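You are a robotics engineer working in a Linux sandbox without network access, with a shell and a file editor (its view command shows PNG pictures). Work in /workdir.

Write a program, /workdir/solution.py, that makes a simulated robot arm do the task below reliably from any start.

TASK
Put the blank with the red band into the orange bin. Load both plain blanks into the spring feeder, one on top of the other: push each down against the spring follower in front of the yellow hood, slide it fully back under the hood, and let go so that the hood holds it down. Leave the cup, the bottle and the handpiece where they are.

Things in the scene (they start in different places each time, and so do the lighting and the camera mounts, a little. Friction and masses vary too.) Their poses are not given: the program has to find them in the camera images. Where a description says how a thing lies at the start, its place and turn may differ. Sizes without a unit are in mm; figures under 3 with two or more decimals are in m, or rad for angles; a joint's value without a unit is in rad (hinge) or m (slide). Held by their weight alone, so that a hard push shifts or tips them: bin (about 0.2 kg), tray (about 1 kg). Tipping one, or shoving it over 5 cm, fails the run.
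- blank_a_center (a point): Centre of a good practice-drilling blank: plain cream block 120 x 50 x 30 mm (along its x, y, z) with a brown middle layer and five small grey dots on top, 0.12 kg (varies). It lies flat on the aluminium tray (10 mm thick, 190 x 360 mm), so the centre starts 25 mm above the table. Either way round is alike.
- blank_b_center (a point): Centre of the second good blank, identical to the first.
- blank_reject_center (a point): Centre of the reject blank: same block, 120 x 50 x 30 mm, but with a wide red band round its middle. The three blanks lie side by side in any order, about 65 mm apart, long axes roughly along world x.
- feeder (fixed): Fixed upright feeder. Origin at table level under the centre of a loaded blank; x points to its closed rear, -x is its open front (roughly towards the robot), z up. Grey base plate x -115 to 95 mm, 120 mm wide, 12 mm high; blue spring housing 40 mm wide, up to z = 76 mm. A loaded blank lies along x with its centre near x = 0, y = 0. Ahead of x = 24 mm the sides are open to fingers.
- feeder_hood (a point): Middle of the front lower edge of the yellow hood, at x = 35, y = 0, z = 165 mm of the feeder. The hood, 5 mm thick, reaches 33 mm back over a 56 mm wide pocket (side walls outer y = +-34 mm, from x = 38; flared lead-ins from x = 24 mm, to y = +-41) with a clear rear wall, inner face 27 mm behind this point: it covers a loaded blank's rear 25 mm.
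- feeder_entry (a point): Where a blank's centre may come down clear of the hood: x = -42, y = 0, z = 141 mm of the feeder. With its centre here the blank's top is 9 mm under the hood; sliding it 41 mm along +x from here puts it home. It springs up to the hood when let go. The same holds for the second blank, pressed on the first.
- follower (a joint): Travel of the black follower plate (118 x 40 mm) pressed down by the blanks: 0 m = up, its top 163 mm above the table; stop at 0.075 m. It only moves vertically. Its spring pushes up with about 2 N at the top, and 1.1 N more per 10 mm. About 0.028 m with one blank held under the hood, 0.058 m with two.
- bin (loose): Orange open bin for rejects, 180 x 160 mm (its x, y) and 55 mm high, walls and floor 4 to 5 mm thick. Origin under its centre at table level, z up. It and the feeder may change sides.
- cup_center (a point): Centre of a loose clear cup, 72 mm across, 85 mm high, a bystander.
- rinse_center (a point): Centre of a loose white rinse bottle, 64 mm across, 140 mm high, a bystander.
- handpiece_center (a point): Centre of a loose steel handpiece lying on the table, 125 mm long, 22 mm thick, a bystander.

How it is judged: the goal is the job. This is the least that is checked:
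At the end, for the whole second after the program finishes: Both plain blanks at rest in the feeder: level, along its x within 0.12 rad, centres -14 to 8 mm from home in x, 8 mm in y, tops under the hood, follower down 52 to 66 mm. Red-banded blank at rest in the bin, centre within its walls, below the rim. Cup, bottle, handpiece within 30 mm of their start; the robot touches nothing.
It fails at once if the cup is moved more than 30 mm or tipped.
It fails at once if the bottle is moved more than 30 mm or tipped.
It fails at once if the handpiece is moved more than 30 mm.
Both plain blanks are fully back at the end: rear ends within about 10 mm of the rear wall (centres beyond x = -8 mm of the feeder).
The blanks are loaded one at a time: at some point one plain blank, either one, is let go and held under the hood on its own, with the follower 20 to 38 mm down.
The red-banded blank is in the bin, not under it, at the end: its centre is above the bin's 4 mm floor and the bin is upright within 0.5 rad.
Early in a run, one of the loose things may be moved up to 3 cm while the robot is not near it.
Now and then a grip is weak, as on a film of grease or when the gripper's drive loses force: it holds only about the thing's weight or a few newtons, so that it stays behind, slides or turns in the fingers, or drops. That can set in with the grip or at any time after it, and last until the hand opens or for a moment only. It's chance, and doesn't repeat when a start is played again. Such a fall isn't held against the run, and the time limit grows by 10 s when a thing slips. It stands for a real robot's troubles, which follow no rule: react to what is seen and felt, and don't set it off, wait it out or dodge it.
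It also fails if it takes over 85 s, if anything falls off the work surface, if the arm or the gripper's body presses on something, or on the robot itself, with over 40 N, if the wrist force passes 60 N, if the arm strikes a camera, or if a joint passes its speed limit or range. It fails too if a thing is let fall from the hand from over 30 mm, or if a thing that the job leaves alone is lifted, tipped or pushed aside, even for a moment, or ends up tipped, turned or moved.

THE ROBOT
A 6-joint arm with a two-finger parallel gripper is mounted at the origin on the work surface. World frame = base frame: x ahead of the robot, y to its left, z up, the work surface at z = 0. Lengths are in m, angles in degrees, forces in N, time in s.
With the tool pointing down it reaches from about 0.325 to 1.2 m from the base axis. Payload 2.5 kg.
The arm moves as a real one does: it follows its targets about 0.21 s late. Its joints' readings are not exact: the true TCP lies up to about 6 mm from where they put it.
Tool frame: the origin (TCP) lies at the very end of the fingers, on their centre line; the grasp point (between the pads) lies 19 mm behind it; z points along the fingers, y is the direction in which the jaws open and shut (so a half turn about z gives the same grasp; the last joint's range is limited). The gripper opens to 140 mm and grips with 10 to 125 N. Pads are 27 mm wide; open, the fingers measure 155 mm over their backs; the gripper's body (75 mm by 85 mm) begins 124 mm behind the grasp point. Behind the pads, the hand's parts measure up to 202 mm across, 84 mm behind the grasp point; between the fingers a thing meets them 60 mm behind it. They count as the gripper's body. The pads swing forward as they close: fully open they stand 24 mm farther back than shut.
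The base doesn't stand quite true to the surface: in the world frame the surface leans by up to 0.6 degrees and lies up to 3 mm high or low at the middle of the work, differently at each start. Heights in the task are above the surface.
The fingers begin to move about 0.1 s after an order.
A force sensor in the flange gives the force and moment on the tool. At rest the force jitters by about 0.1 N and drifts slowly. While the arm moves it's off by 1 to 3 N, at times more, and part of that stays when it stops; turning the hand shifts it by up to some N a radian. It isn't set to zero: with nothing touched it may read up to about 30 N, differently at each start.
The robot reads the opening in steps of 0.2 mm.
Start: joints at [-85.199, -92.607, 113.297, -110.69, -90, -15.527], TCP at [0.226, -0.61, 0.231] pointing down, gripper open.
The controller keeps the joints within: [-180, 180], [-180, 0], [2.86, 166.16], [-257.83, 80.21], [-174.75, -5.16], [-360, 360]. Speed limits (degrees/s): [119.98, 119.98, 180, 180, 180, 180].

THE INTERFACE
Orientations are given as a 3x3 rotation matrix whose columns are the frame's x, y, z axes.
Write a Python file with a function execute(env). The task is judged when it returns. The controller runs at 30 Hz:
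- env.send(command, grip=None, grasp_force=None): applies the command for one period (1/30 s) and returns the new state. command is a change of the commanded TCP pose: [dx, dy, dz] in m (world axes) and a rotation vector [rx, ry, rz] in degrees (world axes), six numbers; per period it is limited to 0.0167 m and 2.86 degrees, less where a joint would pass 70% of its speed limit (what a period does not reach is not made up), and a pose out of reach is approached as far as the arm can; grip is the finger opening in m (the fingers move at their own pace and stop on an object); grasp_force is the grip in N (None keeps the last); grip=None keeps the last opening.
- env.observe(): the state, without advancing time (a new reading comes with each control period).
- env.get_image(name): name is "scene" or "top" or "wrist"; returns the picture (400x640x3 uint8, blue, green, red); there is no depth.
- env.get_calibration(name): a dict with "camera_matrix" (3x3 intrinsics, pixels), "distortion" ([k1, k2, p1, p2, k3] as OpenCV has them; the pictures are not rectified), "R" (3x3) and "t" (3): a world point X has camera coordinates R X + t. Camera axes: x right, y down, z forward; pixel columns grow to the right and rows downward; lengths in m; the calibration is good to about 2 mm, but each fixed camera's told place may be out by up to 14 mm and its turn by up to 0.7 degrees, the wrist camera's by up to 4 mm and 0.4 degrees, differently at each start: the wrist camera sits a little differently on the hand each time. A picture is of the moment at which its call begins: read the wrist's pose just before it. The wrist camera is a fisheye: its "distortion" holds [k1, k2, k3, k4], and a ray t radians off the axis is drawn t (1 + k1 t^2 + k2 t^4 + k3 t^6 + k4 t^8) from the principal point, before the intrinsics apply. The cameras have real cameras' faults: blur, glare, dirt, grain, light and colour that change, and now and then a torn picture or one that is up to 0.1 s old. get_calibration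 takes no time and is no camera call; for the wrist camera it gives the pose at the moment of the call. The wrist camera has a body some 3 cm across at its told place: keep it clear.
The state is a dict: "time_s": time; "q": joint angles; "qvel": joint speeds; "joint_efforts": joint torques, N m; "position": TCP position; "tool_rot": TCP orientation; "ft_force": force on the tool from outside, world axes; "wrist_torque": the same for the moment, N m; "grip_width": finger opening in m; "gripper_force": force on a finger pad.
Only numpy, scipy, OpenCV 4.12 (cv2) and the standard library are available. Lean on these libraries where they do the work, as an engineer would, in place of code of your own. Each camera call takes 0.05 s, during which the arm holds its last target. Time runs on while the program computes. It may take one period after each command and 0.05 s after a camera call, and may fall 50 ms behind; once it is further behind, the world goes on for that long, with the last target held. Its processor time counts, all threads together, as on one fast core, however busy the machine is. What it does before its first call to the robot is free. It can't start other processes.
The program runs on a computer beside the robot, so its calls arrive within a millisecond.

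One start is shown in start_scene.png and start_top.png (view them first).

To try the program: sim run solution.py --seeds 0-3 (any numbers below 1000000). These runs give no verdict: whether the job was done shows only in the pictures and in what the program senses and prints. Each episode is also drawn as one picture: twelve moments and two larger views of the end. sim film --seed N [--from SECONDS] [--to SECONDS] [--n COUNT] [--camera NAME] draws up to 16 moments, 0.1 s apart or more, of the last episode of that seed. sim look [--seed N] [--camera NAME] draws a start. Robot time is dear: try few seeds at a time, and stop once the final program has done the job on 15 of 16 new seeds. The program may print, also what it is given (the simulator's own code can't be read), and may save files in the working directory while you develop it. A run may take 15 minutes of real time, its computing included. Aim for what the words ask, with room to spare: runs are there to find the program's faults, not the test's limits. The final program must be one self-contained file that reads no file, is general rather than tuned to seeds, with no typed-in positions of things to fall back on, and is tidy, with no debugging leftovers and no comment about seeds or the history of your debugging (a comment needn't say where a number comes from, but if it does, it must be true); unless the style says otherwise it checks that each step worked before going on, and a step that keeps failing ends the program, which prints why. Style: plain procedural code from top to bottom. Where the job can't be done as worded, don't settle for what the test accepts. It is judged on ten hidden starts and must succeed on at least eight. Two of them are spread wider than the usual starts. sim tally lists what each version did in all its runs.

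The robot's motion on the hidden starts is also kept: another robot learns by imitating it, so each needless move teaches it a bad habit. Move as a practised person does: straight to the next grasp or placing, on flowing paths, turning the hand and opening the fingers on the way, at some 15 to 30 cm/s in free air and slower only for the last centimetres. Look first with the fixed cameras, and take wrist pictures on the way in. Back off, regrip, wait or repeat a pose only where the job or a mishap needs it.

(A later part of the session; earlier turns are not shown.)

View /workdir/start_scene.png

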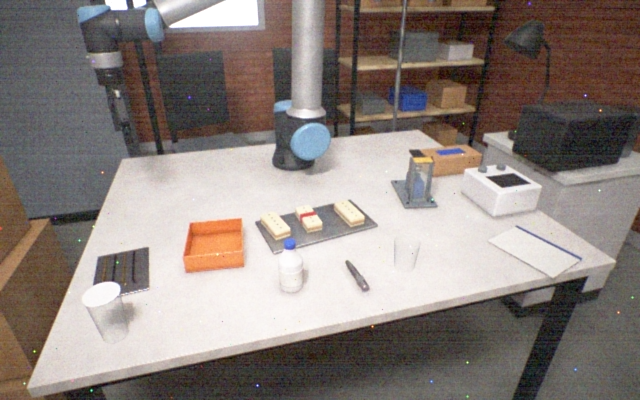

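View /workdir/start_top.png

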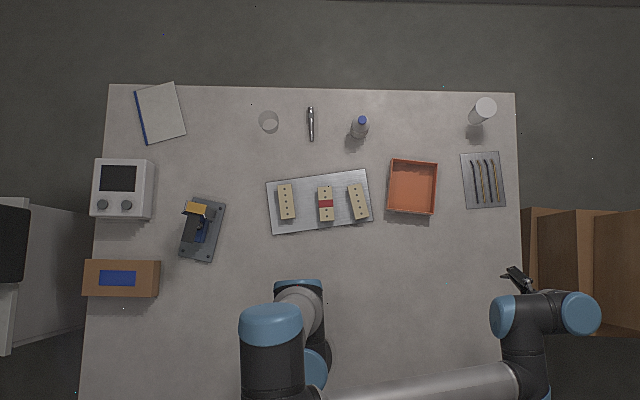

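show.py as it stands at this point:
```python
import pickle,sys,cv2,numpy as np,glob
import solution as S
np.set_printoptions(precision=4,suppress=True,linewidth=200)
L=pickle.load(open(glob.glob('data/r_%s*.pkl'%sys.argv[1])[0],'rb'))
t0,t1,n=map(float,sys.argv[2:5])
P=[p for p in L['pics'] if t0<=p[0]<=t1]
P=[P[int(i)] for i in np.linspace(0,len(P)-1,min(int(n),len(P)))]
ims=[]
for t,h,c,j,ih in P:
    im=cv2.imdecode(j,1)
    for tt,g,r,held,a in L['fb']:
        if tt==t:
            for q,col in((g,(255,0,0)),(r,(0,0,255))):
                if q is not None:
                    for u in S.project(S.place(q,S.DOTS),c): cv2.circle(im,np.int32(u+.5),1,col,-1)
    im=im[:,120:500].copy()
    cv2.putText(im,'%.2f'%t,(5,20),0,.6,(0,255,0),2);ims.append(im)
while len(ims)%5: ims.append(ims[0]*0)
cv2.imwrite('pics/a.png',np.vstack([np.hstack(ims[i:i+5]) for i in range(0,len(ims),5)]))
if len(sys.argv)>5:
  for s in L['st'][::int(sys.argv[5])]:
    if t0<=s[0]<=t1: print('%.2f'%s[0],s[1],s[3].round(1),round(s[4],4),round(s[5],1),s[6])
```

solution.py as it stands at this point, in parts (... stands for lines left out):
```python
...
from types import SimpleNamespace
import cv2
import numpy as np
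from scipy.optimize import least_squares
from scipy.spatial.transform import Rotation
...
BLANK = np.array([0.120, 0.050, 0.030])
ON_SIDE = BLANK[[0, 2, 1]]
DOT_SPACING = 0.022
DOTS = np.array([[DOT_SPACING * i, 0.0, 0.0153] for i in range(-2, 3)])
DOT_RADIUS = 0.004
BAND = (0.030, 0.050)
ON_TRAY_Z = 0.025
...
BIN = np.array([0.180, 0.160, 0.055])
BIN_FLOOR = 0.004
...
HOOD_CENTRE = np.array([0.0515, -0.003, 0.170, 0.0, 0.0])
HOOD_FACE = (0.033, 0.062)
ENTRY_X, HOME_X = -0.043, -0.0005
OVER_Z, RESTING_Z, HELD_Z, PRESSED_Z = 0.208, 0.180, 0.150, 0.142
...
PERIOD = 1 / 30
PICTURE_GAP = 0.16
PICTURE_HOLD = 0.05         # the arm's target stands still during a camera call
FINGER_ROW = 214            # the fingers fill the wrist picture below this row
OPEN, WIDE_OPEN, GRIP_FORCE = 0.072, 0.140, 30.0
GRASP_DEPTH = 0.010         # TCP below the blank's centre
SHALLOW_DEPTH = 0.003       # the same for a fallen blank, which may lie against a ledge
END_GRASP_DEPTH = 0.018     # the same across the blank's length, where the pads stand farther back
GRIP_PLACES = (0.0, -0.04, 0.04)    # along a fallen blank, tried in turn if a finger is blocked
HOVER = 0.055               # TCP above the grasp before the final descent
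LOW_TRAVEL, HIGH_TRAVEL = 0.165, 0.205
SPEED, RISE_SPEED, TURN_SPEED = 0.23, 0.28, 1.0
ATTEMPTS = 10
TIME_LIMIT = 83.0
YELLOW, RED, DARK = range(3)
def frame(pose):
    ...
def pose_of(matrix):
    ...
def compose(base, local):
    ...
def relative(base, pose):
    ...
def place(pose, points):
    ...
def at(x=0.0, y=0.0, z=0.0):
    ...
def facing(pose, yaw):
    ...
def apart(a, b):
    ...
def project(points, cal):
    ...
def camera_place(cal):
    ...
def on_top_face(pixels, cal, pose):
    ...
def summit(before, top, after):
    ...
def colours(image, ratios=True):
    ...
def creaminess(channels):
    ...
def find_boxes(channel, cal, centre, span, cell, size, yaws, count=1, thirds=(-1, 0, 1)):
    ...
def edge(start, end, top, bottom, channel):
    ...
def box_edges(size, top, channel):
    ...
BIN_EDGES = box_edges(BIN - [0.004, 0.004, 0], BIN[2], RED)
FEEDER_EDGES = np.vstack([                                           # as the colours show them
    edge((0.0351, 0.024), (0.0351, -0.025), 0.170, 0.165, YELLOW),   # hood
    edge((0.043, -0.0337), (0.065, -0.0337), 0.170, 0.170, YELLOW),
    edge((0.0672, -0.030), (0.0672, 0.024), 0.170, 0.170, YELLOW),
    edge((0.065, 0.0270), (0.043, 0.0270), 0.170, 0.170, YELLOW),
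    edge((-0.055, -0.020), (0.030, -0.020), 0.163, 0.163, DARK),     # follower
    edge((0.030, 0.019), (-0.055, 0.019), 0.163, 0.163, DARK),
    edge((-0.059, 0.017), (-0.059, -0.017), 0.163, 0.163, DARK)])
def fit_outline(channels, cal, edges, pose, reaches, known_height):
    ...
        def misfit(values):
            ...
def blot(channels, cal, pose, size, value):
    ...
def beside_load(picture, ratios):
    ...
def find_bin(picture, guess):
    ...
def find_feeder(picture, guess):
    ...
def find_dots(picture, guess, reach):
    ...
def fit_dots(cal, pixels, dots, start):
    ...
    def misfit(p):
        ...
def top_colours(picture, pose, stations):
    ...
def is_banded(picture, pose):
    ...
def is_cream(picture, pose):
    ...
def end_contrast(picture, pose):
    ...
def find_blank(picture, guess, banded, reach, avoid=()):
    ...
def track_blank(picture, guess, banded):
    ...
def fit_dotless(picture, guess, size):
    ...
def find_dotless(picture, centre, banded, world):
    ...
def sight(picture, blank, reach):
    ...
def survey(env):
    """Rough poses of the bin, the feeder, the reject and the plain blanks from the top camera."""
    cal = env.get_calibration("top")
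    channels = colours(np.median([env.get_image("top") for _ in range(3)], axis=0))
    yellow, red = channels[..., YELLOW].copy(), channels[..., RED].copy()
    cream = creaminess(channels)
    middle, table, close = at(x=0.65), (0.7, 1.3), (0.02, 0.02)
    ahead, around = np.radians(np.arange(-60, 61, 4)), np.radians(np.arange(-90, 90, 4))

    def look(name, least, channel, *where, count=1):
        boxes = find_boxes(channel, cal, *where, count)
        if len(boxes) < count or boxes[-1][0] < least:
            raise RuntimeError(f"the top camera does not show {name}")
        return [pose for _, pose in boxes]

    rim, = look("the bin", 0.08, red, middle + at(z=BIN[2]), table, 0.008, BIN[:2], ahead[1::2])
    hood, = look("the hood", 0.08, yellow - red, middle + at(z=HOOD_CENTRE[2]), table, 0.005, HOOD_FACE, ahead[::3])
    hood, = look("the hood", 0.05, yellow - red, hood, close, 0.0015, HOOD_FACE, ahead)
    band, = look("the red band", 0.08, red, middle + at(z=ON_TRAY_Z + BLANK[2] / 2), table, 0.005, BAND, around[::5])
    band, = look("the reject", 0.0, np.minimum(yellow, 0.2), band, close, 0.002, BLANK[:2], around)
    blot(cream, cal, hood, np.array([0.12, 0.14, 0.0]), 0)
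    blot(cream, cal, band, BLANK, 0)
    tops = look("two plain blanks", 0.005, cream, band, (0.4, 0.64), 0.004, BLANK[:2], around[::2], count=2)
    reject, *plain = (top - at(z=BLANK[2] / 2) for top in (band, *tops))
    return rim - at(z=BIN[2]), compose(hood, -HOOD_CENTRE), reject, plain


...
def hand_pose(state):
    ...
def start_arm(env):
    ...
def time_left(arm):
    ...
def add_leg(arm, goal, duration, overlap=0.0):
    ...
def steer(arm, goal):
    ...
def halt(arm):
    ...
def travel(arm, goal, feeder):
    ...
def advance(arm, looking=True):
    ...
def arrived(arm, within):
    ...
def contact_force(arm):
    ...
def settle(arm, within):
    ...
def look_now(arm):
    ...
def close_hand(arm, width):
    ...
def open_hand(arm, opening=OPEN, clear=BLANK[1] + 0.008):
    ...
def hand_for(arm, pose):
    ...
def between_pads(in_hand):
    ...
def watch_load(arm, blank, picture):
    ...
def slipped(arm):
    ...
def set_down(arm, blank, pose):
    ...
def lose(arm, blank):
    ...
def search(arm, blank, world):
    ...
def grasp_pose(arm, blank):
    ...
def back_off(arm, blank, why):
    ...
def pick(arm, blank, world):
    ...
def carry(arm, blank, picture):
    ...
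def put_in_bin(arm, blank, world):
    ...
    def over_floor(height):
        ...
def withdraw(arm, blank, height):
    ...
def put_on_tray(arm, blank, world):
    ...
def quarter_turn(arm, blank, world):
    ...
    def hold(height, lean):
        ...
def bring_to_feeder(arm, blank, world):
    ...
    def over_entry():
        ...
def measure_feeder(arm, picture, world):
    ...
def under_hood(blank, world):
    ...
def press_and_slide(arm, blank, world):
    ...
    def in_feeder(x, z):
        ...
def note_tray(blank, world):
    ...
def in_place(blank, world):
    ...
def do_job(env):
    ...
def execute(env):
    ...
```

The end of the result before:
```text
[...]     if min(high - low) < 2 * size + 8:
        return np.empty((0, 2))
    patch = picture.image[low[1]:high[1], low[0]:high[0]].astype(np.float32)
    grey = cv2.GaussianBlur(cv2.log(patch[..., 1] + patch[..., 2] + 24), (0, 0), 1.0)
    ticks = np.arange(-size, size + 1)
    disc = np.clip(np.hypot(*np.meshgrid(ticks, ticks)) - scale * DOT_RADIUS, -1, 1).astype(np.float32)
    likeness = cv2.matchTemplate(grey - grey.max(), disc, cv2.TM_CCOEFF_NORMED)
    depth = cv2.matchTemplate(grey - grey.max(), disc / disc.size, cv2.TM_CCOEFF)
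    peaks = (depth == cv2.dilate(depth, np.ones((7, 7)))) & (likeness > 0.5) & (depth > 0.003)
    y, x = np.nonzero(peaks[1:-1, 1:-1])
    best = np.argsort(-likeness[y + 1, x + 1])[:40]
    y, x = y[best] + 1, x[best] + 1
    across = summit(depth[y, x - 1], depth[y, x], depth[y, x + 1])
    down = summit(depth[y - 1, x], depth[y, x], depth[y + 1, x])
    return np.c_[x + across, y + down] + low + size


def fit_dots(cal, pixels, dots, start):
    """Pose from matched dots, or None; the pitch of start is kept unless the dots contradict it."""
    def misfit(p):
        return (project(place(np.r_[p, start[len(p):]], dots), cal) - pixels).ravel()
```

```bash
cd /workdir; python3 show.py 16922 17.8 20.3 5 2 | cut -c1-150; python3 - <<'E'
exec(open('ed.py').read())
rep('''    hood, = look("the hood", 0.08, yellow - red, middle + at(z=HOOD_CENTRE[2]), table, 0.005, HOOD_FACE, ahead[::3])''','''    hood, = look("the hood", 0.08, yellow - red, middle + at(z=HOOD_CENTRE[2]), table, 0.005,
                 HOOD_FACE, ahead[::3])''')
rep('''table, 0.005, BAND, around[::5])''','''table, 0.005,
                 BAND, around[::5])''')
save()
E
```

```text
17.88 [ 0.4986  0.4086  0.1513 -0.3001 -0.001 ] [ 5.2  0.5 -0.1] 0.0719 0.0 None
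17.95 [ 0.4985  0.4086  0.1515 -0.3001 -0.001 ] [ 5.1  0.7 -0.2] 0.0719 0.0 None
18.07 [ 0.4969  0.4091  0.153  -0.3    -0.0008] [ 4.6 -0.6  0. ] 0.0719 0.0 None
18.13 [ 0.4953  0.4095  0.1545 -0.2999 -0.0007] [ 5.4 -0.8  0.5] 0.0719 0.0 None
18.25 [ 0.4915  0.4107  0.1582 -0.2995 -0.0004] [4.9 0.1 0.2] 0.0719 0.0 None
18.32 [ 0.4895  0.4113  0.1602 -0.2992 -0.0004] [5.5 0.4 0.7] 0.0719 0.0 None
18.43 [ 0.4869  0.4121  0.1626 -0.2987 -0.0002] [ 4.8 -0.4  0.3] 0.0719 0.0 None
18.50 [ 0.4862  0.4123  0.1633 -0.2986 -0.0002] [ 5.  -0.4 -0.1] 0.0719 0.0 None
18.57 [ 0.4857  0.4124  0.1637 -0.2986 -0.0002] [ 5.2 -0.   0. ] 0.066 0.0 None
18.63 [ 0.4855  0.4125  0.1639 -0.2987 -0.0001] [5.1 0.7 1.4] 0.0496 3.2 None
18.70 [ 0.4855  0.4125  0.1642 -0.2987 -0.0003] [5.  0.2 1. ] 0.0486 34.0 [-0.0003  0.0003  0.0101  0.      0.0002]
18.82 [ 0.4853  0.4125  0.1642 -0.2987 -0.0002] [ 5.5  0.6 -0.9] 0.0486 33.9 [-0.0001  0.0002  0.0106 -0.0007  0.0003]
18.88 [ 0.4848  0.4125  0.1649 -0.2988  0.0003] [ 5.2  0.5 -1.9] 0.0486 33.8 [-0.0001  0.0002  0.0106 -0.0007  0.0003]
19.00 [ 0.4832  0.413   0.1698 -0.2989  0.0003] [ 4.6 -0.1 -1.5] 0.0486 33.8 [-0.0001  0.0002  0.0106 -0.0007  0.0003]
19.07 [ 0.4819  0.4134  0.174  -0.2989  0.0003] [ 5.3 -0.1 -1.5] 0.0486 33.8 [-0.0001  0.0002  0.0106 -0.0007  0.0003]
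19.18 [ 0.4791  0.4144  0.183  -0.2989 -0.0001] [ 4.3 -0.7 -0.5] 0.0486 33.8 [-0.0001  0.0002  0.0106 -0.0007  0.0003]
19.25 [ 0.4778  0.4149  0.1868 -0.2989 -0.0004] [ 4.3 -0.1  0.9] 0.0486 33.8 [-0.0001  0.0002  0.0106 -0.0007  0.0003]
19.37 [ 0.4763  0.4154  0.1875 -0.2989 -0.0007] [ 4.  -0.  -0.1] 0.0494 13.8 [-0.0001  0.0002  0.0106 -0.0007  0.0003]
19.43 [ 0.4759  0.4155  0.185  -0.2989 -0.0007] [4.6 0.1 0.5] 0.0496 11.9 [-0.0001  0.0002  0.0106 -0.0007  0.0003]
19.55 [ 0.4754  0.4156  0.1762 -0.299  -0.0004] [ 5.5  0.2 -0.4] 0.0496 11.8 [-0.0001  0.0002  0.0106 -0.0007  0.0003]
19.62 [ 0.4754  0.4156  0.1703 -0.299  -0.0004] [ 4.9 -0.1 -0.3] 0.0496 11.7 [-0.0001  0.0002  0.0106 -0.0007  0.0003]
19.73 [ 0.4754  0.4156  0.1583 -0.299  -0.0003] [4.7 0.3 1.9] 0.0496 11.7 [-0.0001  0.0002  0.0106 -0.0007  0.0003]
19.80 [ 0.4754  0.4157  0.152  -0.299  -0.0005] [4.4 0.  3.2] 0.0489 37.3 [-0.0001  0.0002  0.0106 -0.0007  0.0003]
19.92 [ 0.4754  0.4157  0.1418 -0.299  -0.0005] [4.7 0.9 2.6] 0.0489 37.4 None
19.98 [ 0.4752  0.4155  0.1397 -0.2991  0.    ] [ 4.3  1.  -0.6] 0.0548 0.0 None
20.05 [ 0.475   0.4154  0.1416 -0.2991  0.0004] [ 4.2  0.3 -0.3] 0.0704 0.0 None
20.17 [ 0.4755  0.4157  0.1476 -0.299  -0.0005] [4.6 0.1 0.5] 0.0719 0.0 None
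20.23 [ 0.4755  0.4157  0.1499 -0.2991 -0.0006] [3.6 0.2 0.1] 0.0719 0.0 None
```

```bash
cd /workdir; sim run solution.py --seeds 100-115 | tee final.txt | grep -v drawn; python3 - <<'E'
import cv2,glob,numpy as np,os
ims=[cv2.resize(cv2.imread(max(glob.glob('pics/film_*_%d.png'%s),key=os.path.getmtime))[675:],None,fx=.8,fy=.8) for s in range(100,116)]
for k in (0,1): cv2.imwrite('pics/f%d.png'%k,np.vstack([np.hstack(ims[i:i+2]) for i in range(8*k,8*k+8,2)]))
E
```

View /workdir/pics/f0.png

View /workdir/pics/f1.png

```text
seed 100: ran (26.7 s, 0.08 s of it while the program computed)
  peaks (forces smoothed over 0.04 s; joint_speed as a share of its limit): {'wrist_N': 11.65, 'joint_speed': 0.33}
  printed:
    8.9 s: the reject is in place
    17.0 s: the first blank is in place
    24.6 s: the second blank is in place
seed 101: ran (25.38 s, 0.07 s of it while the program computed)
  peaks (forces smoothed over 0.04 s; joint_speed as a share of its limit): {'wrist_N': 12.52, 'joint_speed': 0.35}
  printed:
    7.5 s: the reject is in place
    15.7 s: the first blank is in place
    23.3 s: the second blank is in place
seed 102: ran (25.91 s, 0.07 s of it while the program computed)
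  peaks (forces smoothed over 0.04 s; joint_speed as a share of its limit): {'wrist_N': 13.25, 'joint_speed': 0.29}
  printed:
    7.6 s: the reject is in place
    15.7 s: the first blank is in place
    23.8 s: the second blank is in place
seed 103: ran (27.42 s, 0.09 s of it while the program computed)
  peaks (forces smoothed over 0.04 s; joint_speed as a share of its limit): {'wrist_N': 16.38, 'joint_speed': 0.37}
  printed:
    9.4 s: the reject is in place
    17.8 s: the first blank is in place
    25.3 s: the second blank is in place
seed 104: ran (31.82 s, 0.07 s of it while the program computed)
  peaks (forces smoothed over 0.04 s; joint_speed as a share of its limit): {'wrist_N': 12.53, 'joint_speed': 0.3}
  printed:
    4.2 s: the reject slipped as it was lifted
    9.2 s: the reject is in place
    17.9 s: the first blank is in place
    21.6 s: the second blank slipped as it was lifted
    29.7 s: the second blank is in place
seed 105: ran (25.22 s, 0.09 s of it while the program computed)
  peaks (forces smoothed over 0.04 s; joint_speed as a share of its limit): {'wrist_N': 12.59, 'joint_speed': 0.33}
  printed:
    7.9 s: the reject is in place
    16.3 s: the first blank is in place
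    23.1 s: the second blank is in place
seed 106: ran (26.16 s, 0.11 s of it while the program computed)
  peaks (forces smoothed over 0.04 s; joint_speed as a share of its limit): {'wrist_N': 12.52, 'joint_speed': 0.32}
  printed:
    8.2 s: the reject is in place
    16.3 s: the first blank is in place
    24.1 s: the second blank is in place
seed 107: ran (24.02 s, 0.08 s of it while the program computed)
  peaks (forces smoothed over 0.04 s; joint_speed as a share of its limit): {'wrist_N': 12.08, 'joint_speed': 0.32}
  printed:
    7.4 s: the reject is in place
    15.2 s: the first blank is in place
    21.9 s: the second blank is in place
seed 108: ran (25.44 s, 0.07 s of it while the program computed)
  peaks (forces smoothed over 0.04 s; joint_speed as a share of its limit): {'wrist_N': 12.27, 'joint_speed': 0.32}
  printed:
    8.8 s: the reject is in place
    16.6 s: the first blank is in place
    23.4 s: the second blank is in place
seed 109: ran (26.75 s, 0.07 s of it while the program computed)
  peaks (forces smoothed over 0.04 s; joint_speed as a share of its limit): {'wrist_N': 12.47, 'joint_speed': 0.37}
  printed:
    8.0 s: the reject is in place
    16.0 s: the first blank is in place
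    18.9 s: the second blank slipped as it was lifted
    24.7 s: the second blank is in place
seed 110: ran (24.93 s, 0.07 s of it while the program computed)
  peaks (forces smoothed over 0.04 s; joint_speed as a share of its limit): {'wrist_N': 15.13, 'joint_speed': 0.3}
  printed:
    7.6 s: the reject is in place
    15.9 s: the first blank is in place
    22.9 s: the second blank is in place
seed 111: ran (25.62 s, 0.07 s of it while the program computed)
  peaks (forces smoothed over 0.04 s; joint_speed as a share of its limit): {'wrist_N': 14.25, 'joint_speed': 0.31}
  printed:
    8.0 s: the reject is in place
    16.2 s: the first blank is in place
    23.5 s: the second blank is in place
seed 112: ran (23.98 s, 0.08 s of it while the program computed)
  peaks (forces smoothed over 0.04 s; joint_speed as a share of its limit): {'wrist_N': 15.98, 'joint_speed': 0.28}
  printed:
    6.8 s: the reject is in place
    15.0 s: the first blank is in place
    21.9 s: the second blank is in place
seed 113: ran (24.95 s, 0.08 s of it while the program computed)
  peaks (forces smoothed over 0.04 s; joint_speed as a share of its limit): {'wrist_N': 12.32, 'joint_speed': 0.33}
  printed:
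    7.7 s: the reject is in place
    15.7 s: the first blank is in place
    22.9 s: the second blank is in place
seed 114: ran (27.07 s, 0.07 s of it while the program computed)
  peaks (forces smoothed over 0.04 s; joint_speed as a share of its limit): {'wrist_N': 14.15, 'joint_speed': 0.31}
  printed:
    8.5 s: the reject is in place
    16.9 s: the first blank is in place
    25.0 s: the second blank is in place
seed 115: ran (26.06 s, 0.07 s of it while the program computed)
  peaks (forces smoothed over 0.04 s; joint_speed as a share of its limit): {'wrist_N': 14.76, 'joint_speed': 0.31}
  printed:
    7.9 s: the reject is in place
    16.2 s: the first blank is in place
    23.9 s: the second blank is in place
16 run
```

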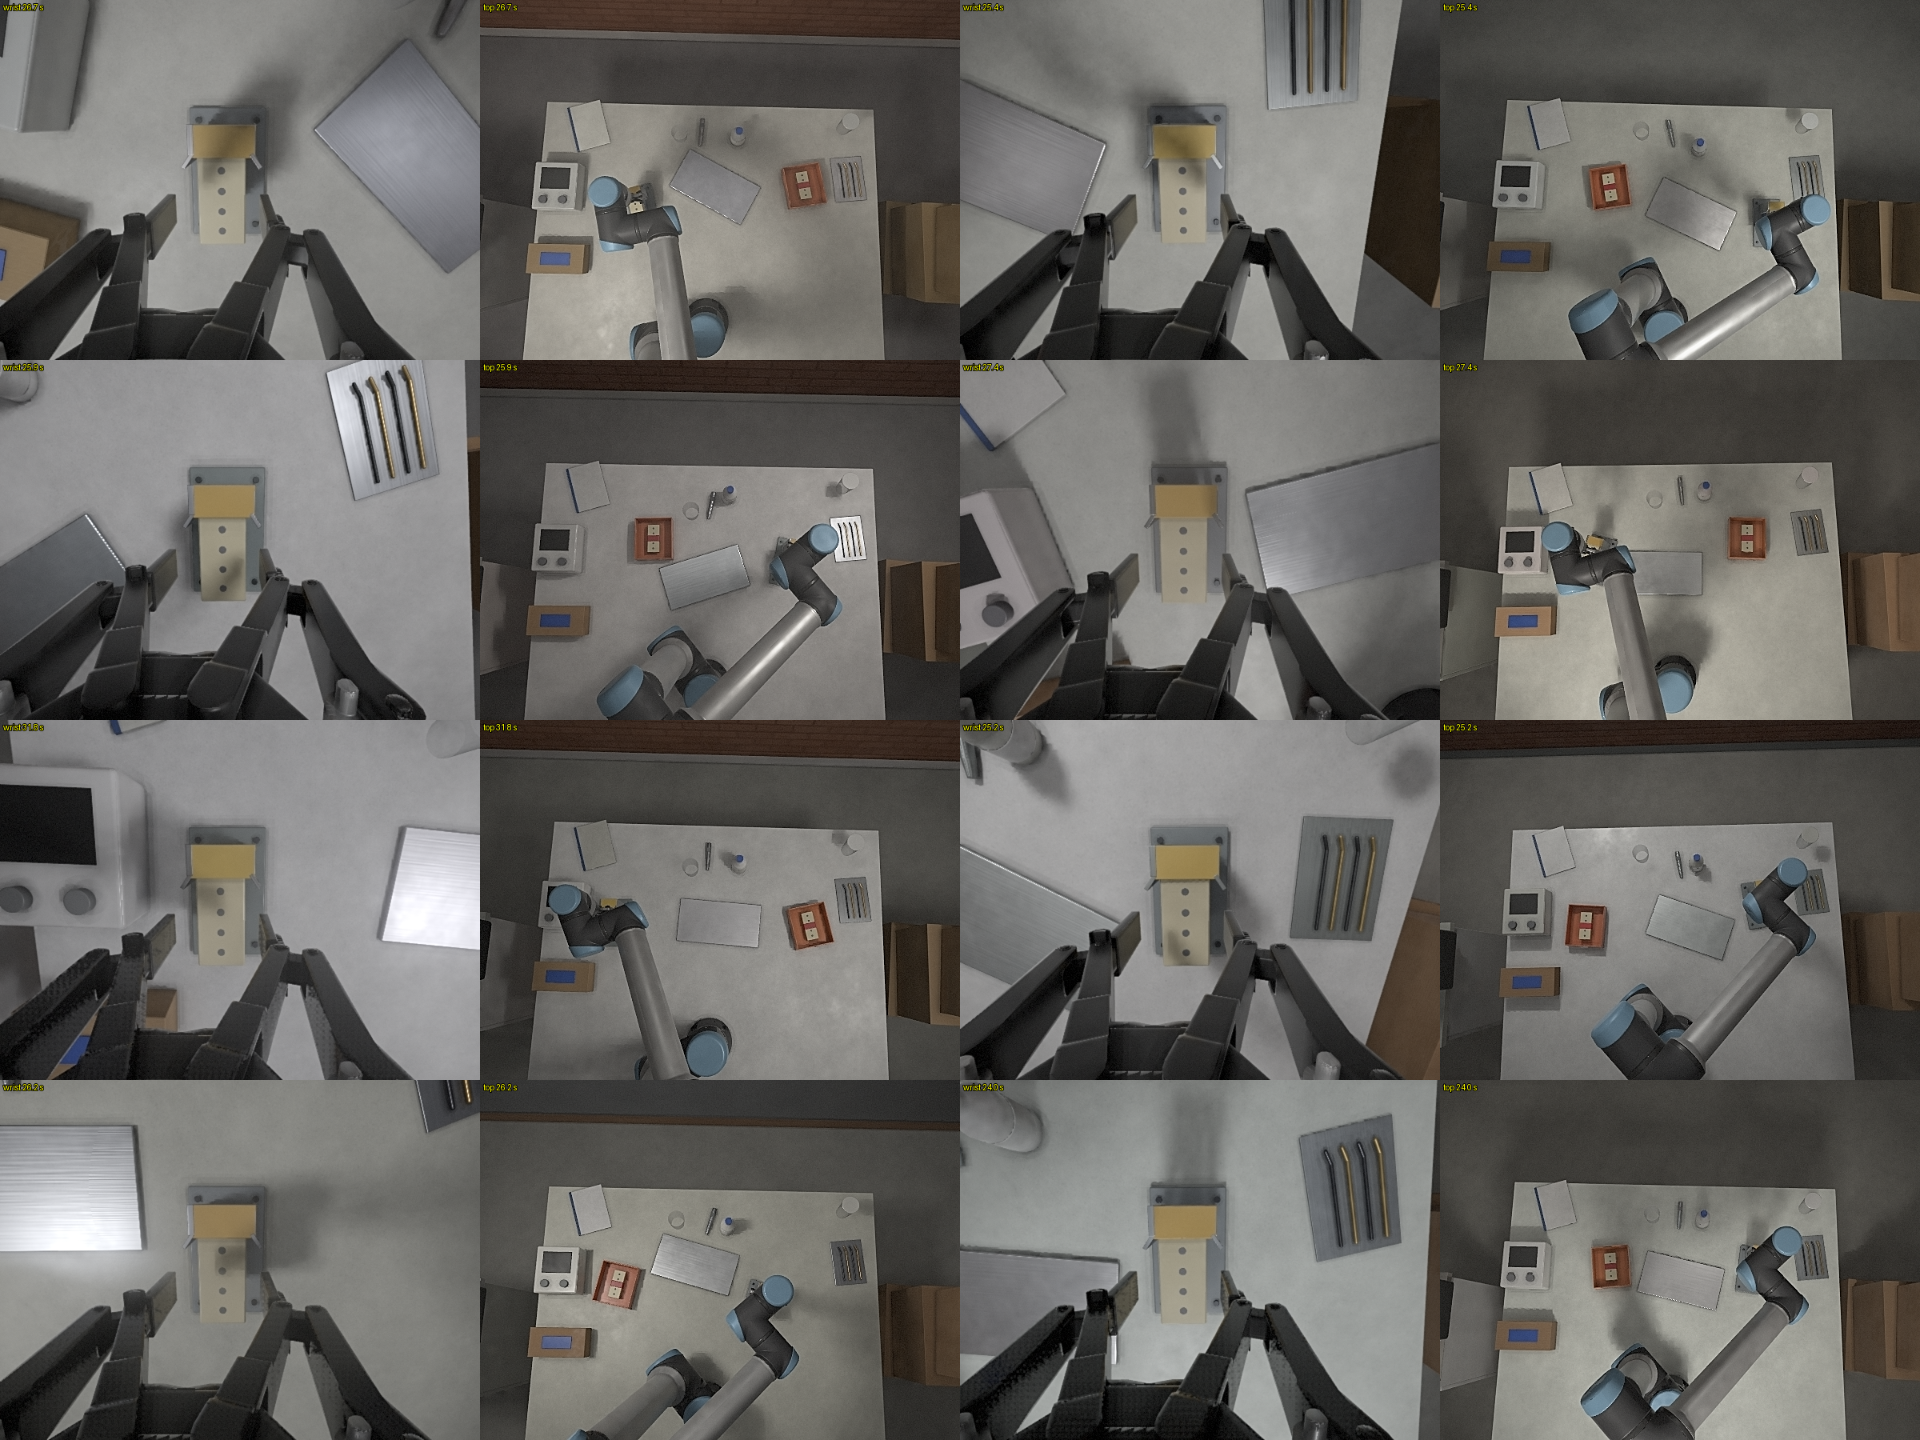

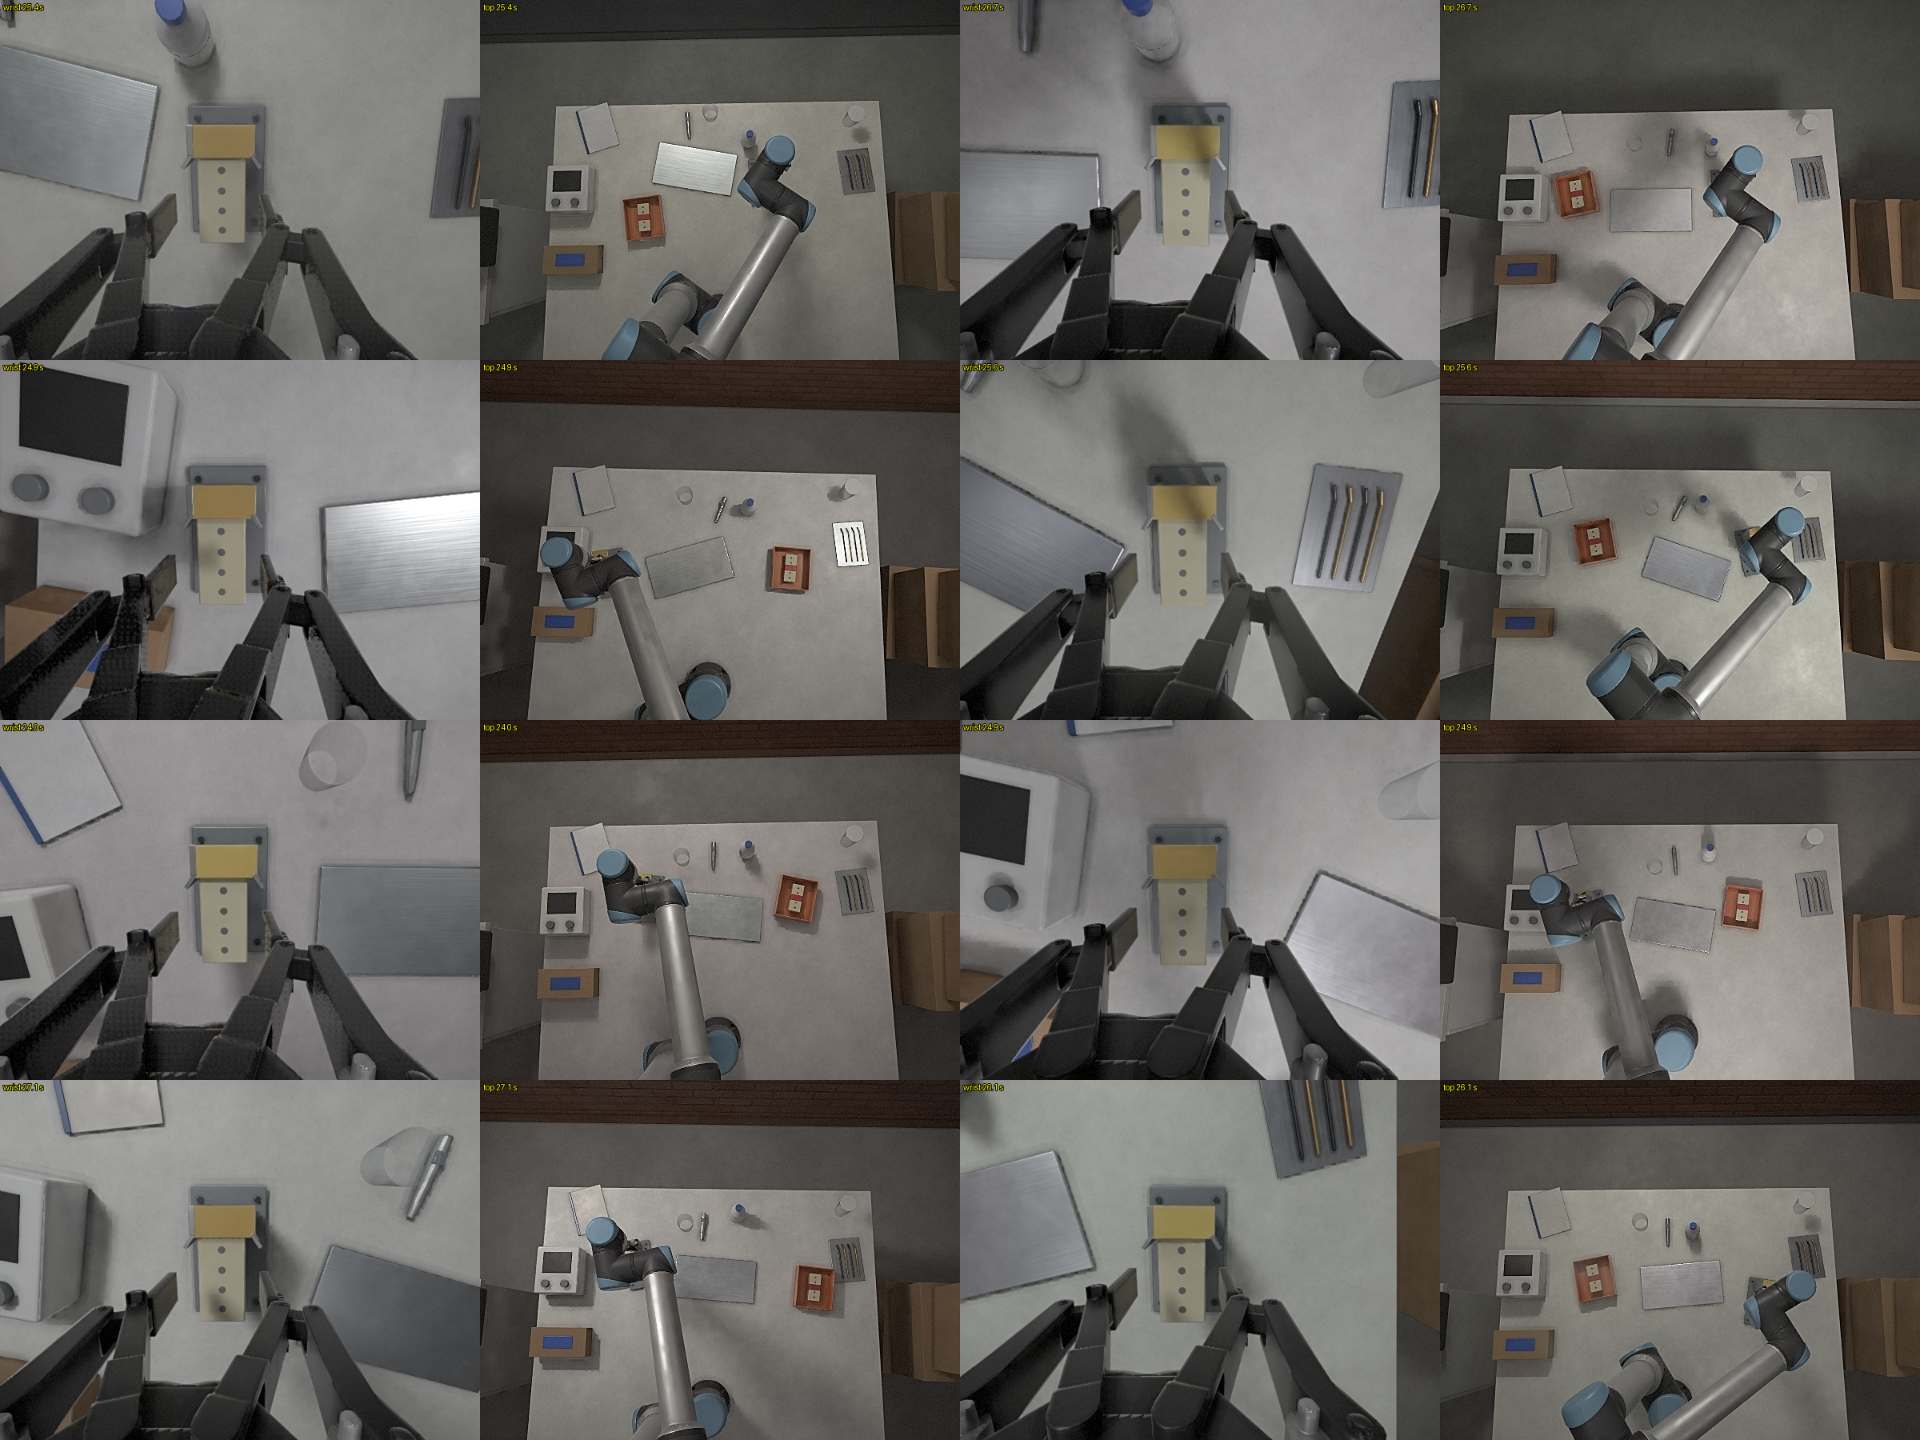

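```bash
cd /workdir; sim film --seed 101 --from 24.5 --to 25.3 --n 1 --camera scene; sim tally | tail -15; mkdir -p dev; mv *.py *.sh final.txt dev/; mv dev/solution.py .; grep -n -i 'seed\|debug\|open(\|pickle' solution.py; wc -l solution.py; f=$(ls -t pics/part*101.png | head -1); cp $f pics/a.png
```

View /workdir/pics/a.png

```text
picture: /workdir/pics/part_2_101.png
version 1, grab.py: 16 runs, on seeds 0-15; peak wrist force 0 N, highest fall 0 mm, largest shift of a thing to be left alone 0 mm
version 2, ex.py: 3 runs, on seeds 0-2; peak wrist force 2 N, highest fall 0 mm, largest shift of a thing to be left alone 0 mm
version 3, dev.py: 3 runs, on seeds 0-2; peak wrist force 13 N, highest fall 56 mm, largest shift of a thing to be left alone 0 mm
version 4, dev.py: 3 runs, on seeds 0-2; peak wrist force 13 N, highest fall 66 mm, largest shift of a thing to be left alone 0 mm
version 5, dev.py: 8 runs, on seeds 0,3-9; peak wrist force 15 N, highest fall 58 mm, largest shift of a thing to be left alone 0 mm
version 6, dev.py: 12 runs, on seeds 0,3,5,7-8,10-16; peak wrist force 14 N, highest fall 3 mm, largest shift of a thing to be left alone 0 mm
version 7, dev.py: 10 runs, on seeds 0-9; peak wrist force 13 N, highest fall 161 mm, largest shift of a thing to be left alone 0 mm
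version 8, dev.py: 8 runs, on seeds 0-5,7-8; peak wrist force 68 N, highest fall 161 mm, largest shift of a thing to be left alone 0 mm
version 9, dev.py: 10 runs, on seeds 1-10; peak wrist force 63 N, highest fall 163 mm, largest shift of a thing to be left alone 3 mm
version 10, dev.py: 6 runs, on seeds 2,4,6-8,10; peak wrist force 61 N, highest fall 144 mm, largest shift of a thing to be left alone 0 mm
version 11, dev.py: 3 runs, on seeds 2-4; peak wrist force 32 N, highest fall 157 mm, largest shift of a thing to be left alone 0 mm
version 12, solution.py as it stands: 16 runs, on seeds 100-115; peak wrist force 16 N, highest fall 12 mm, largest shift of a thing to be left alone 0 mm
971 solution.py
```

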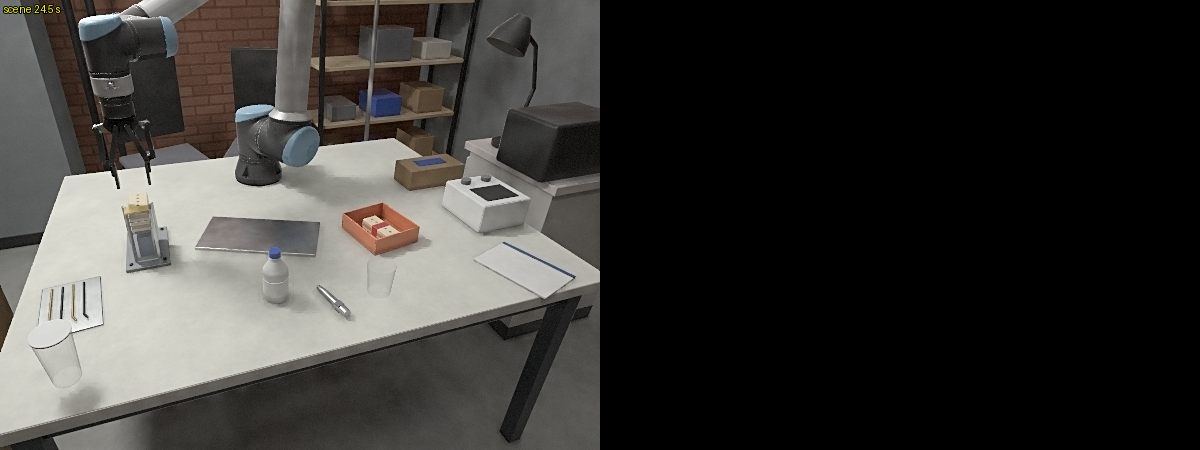

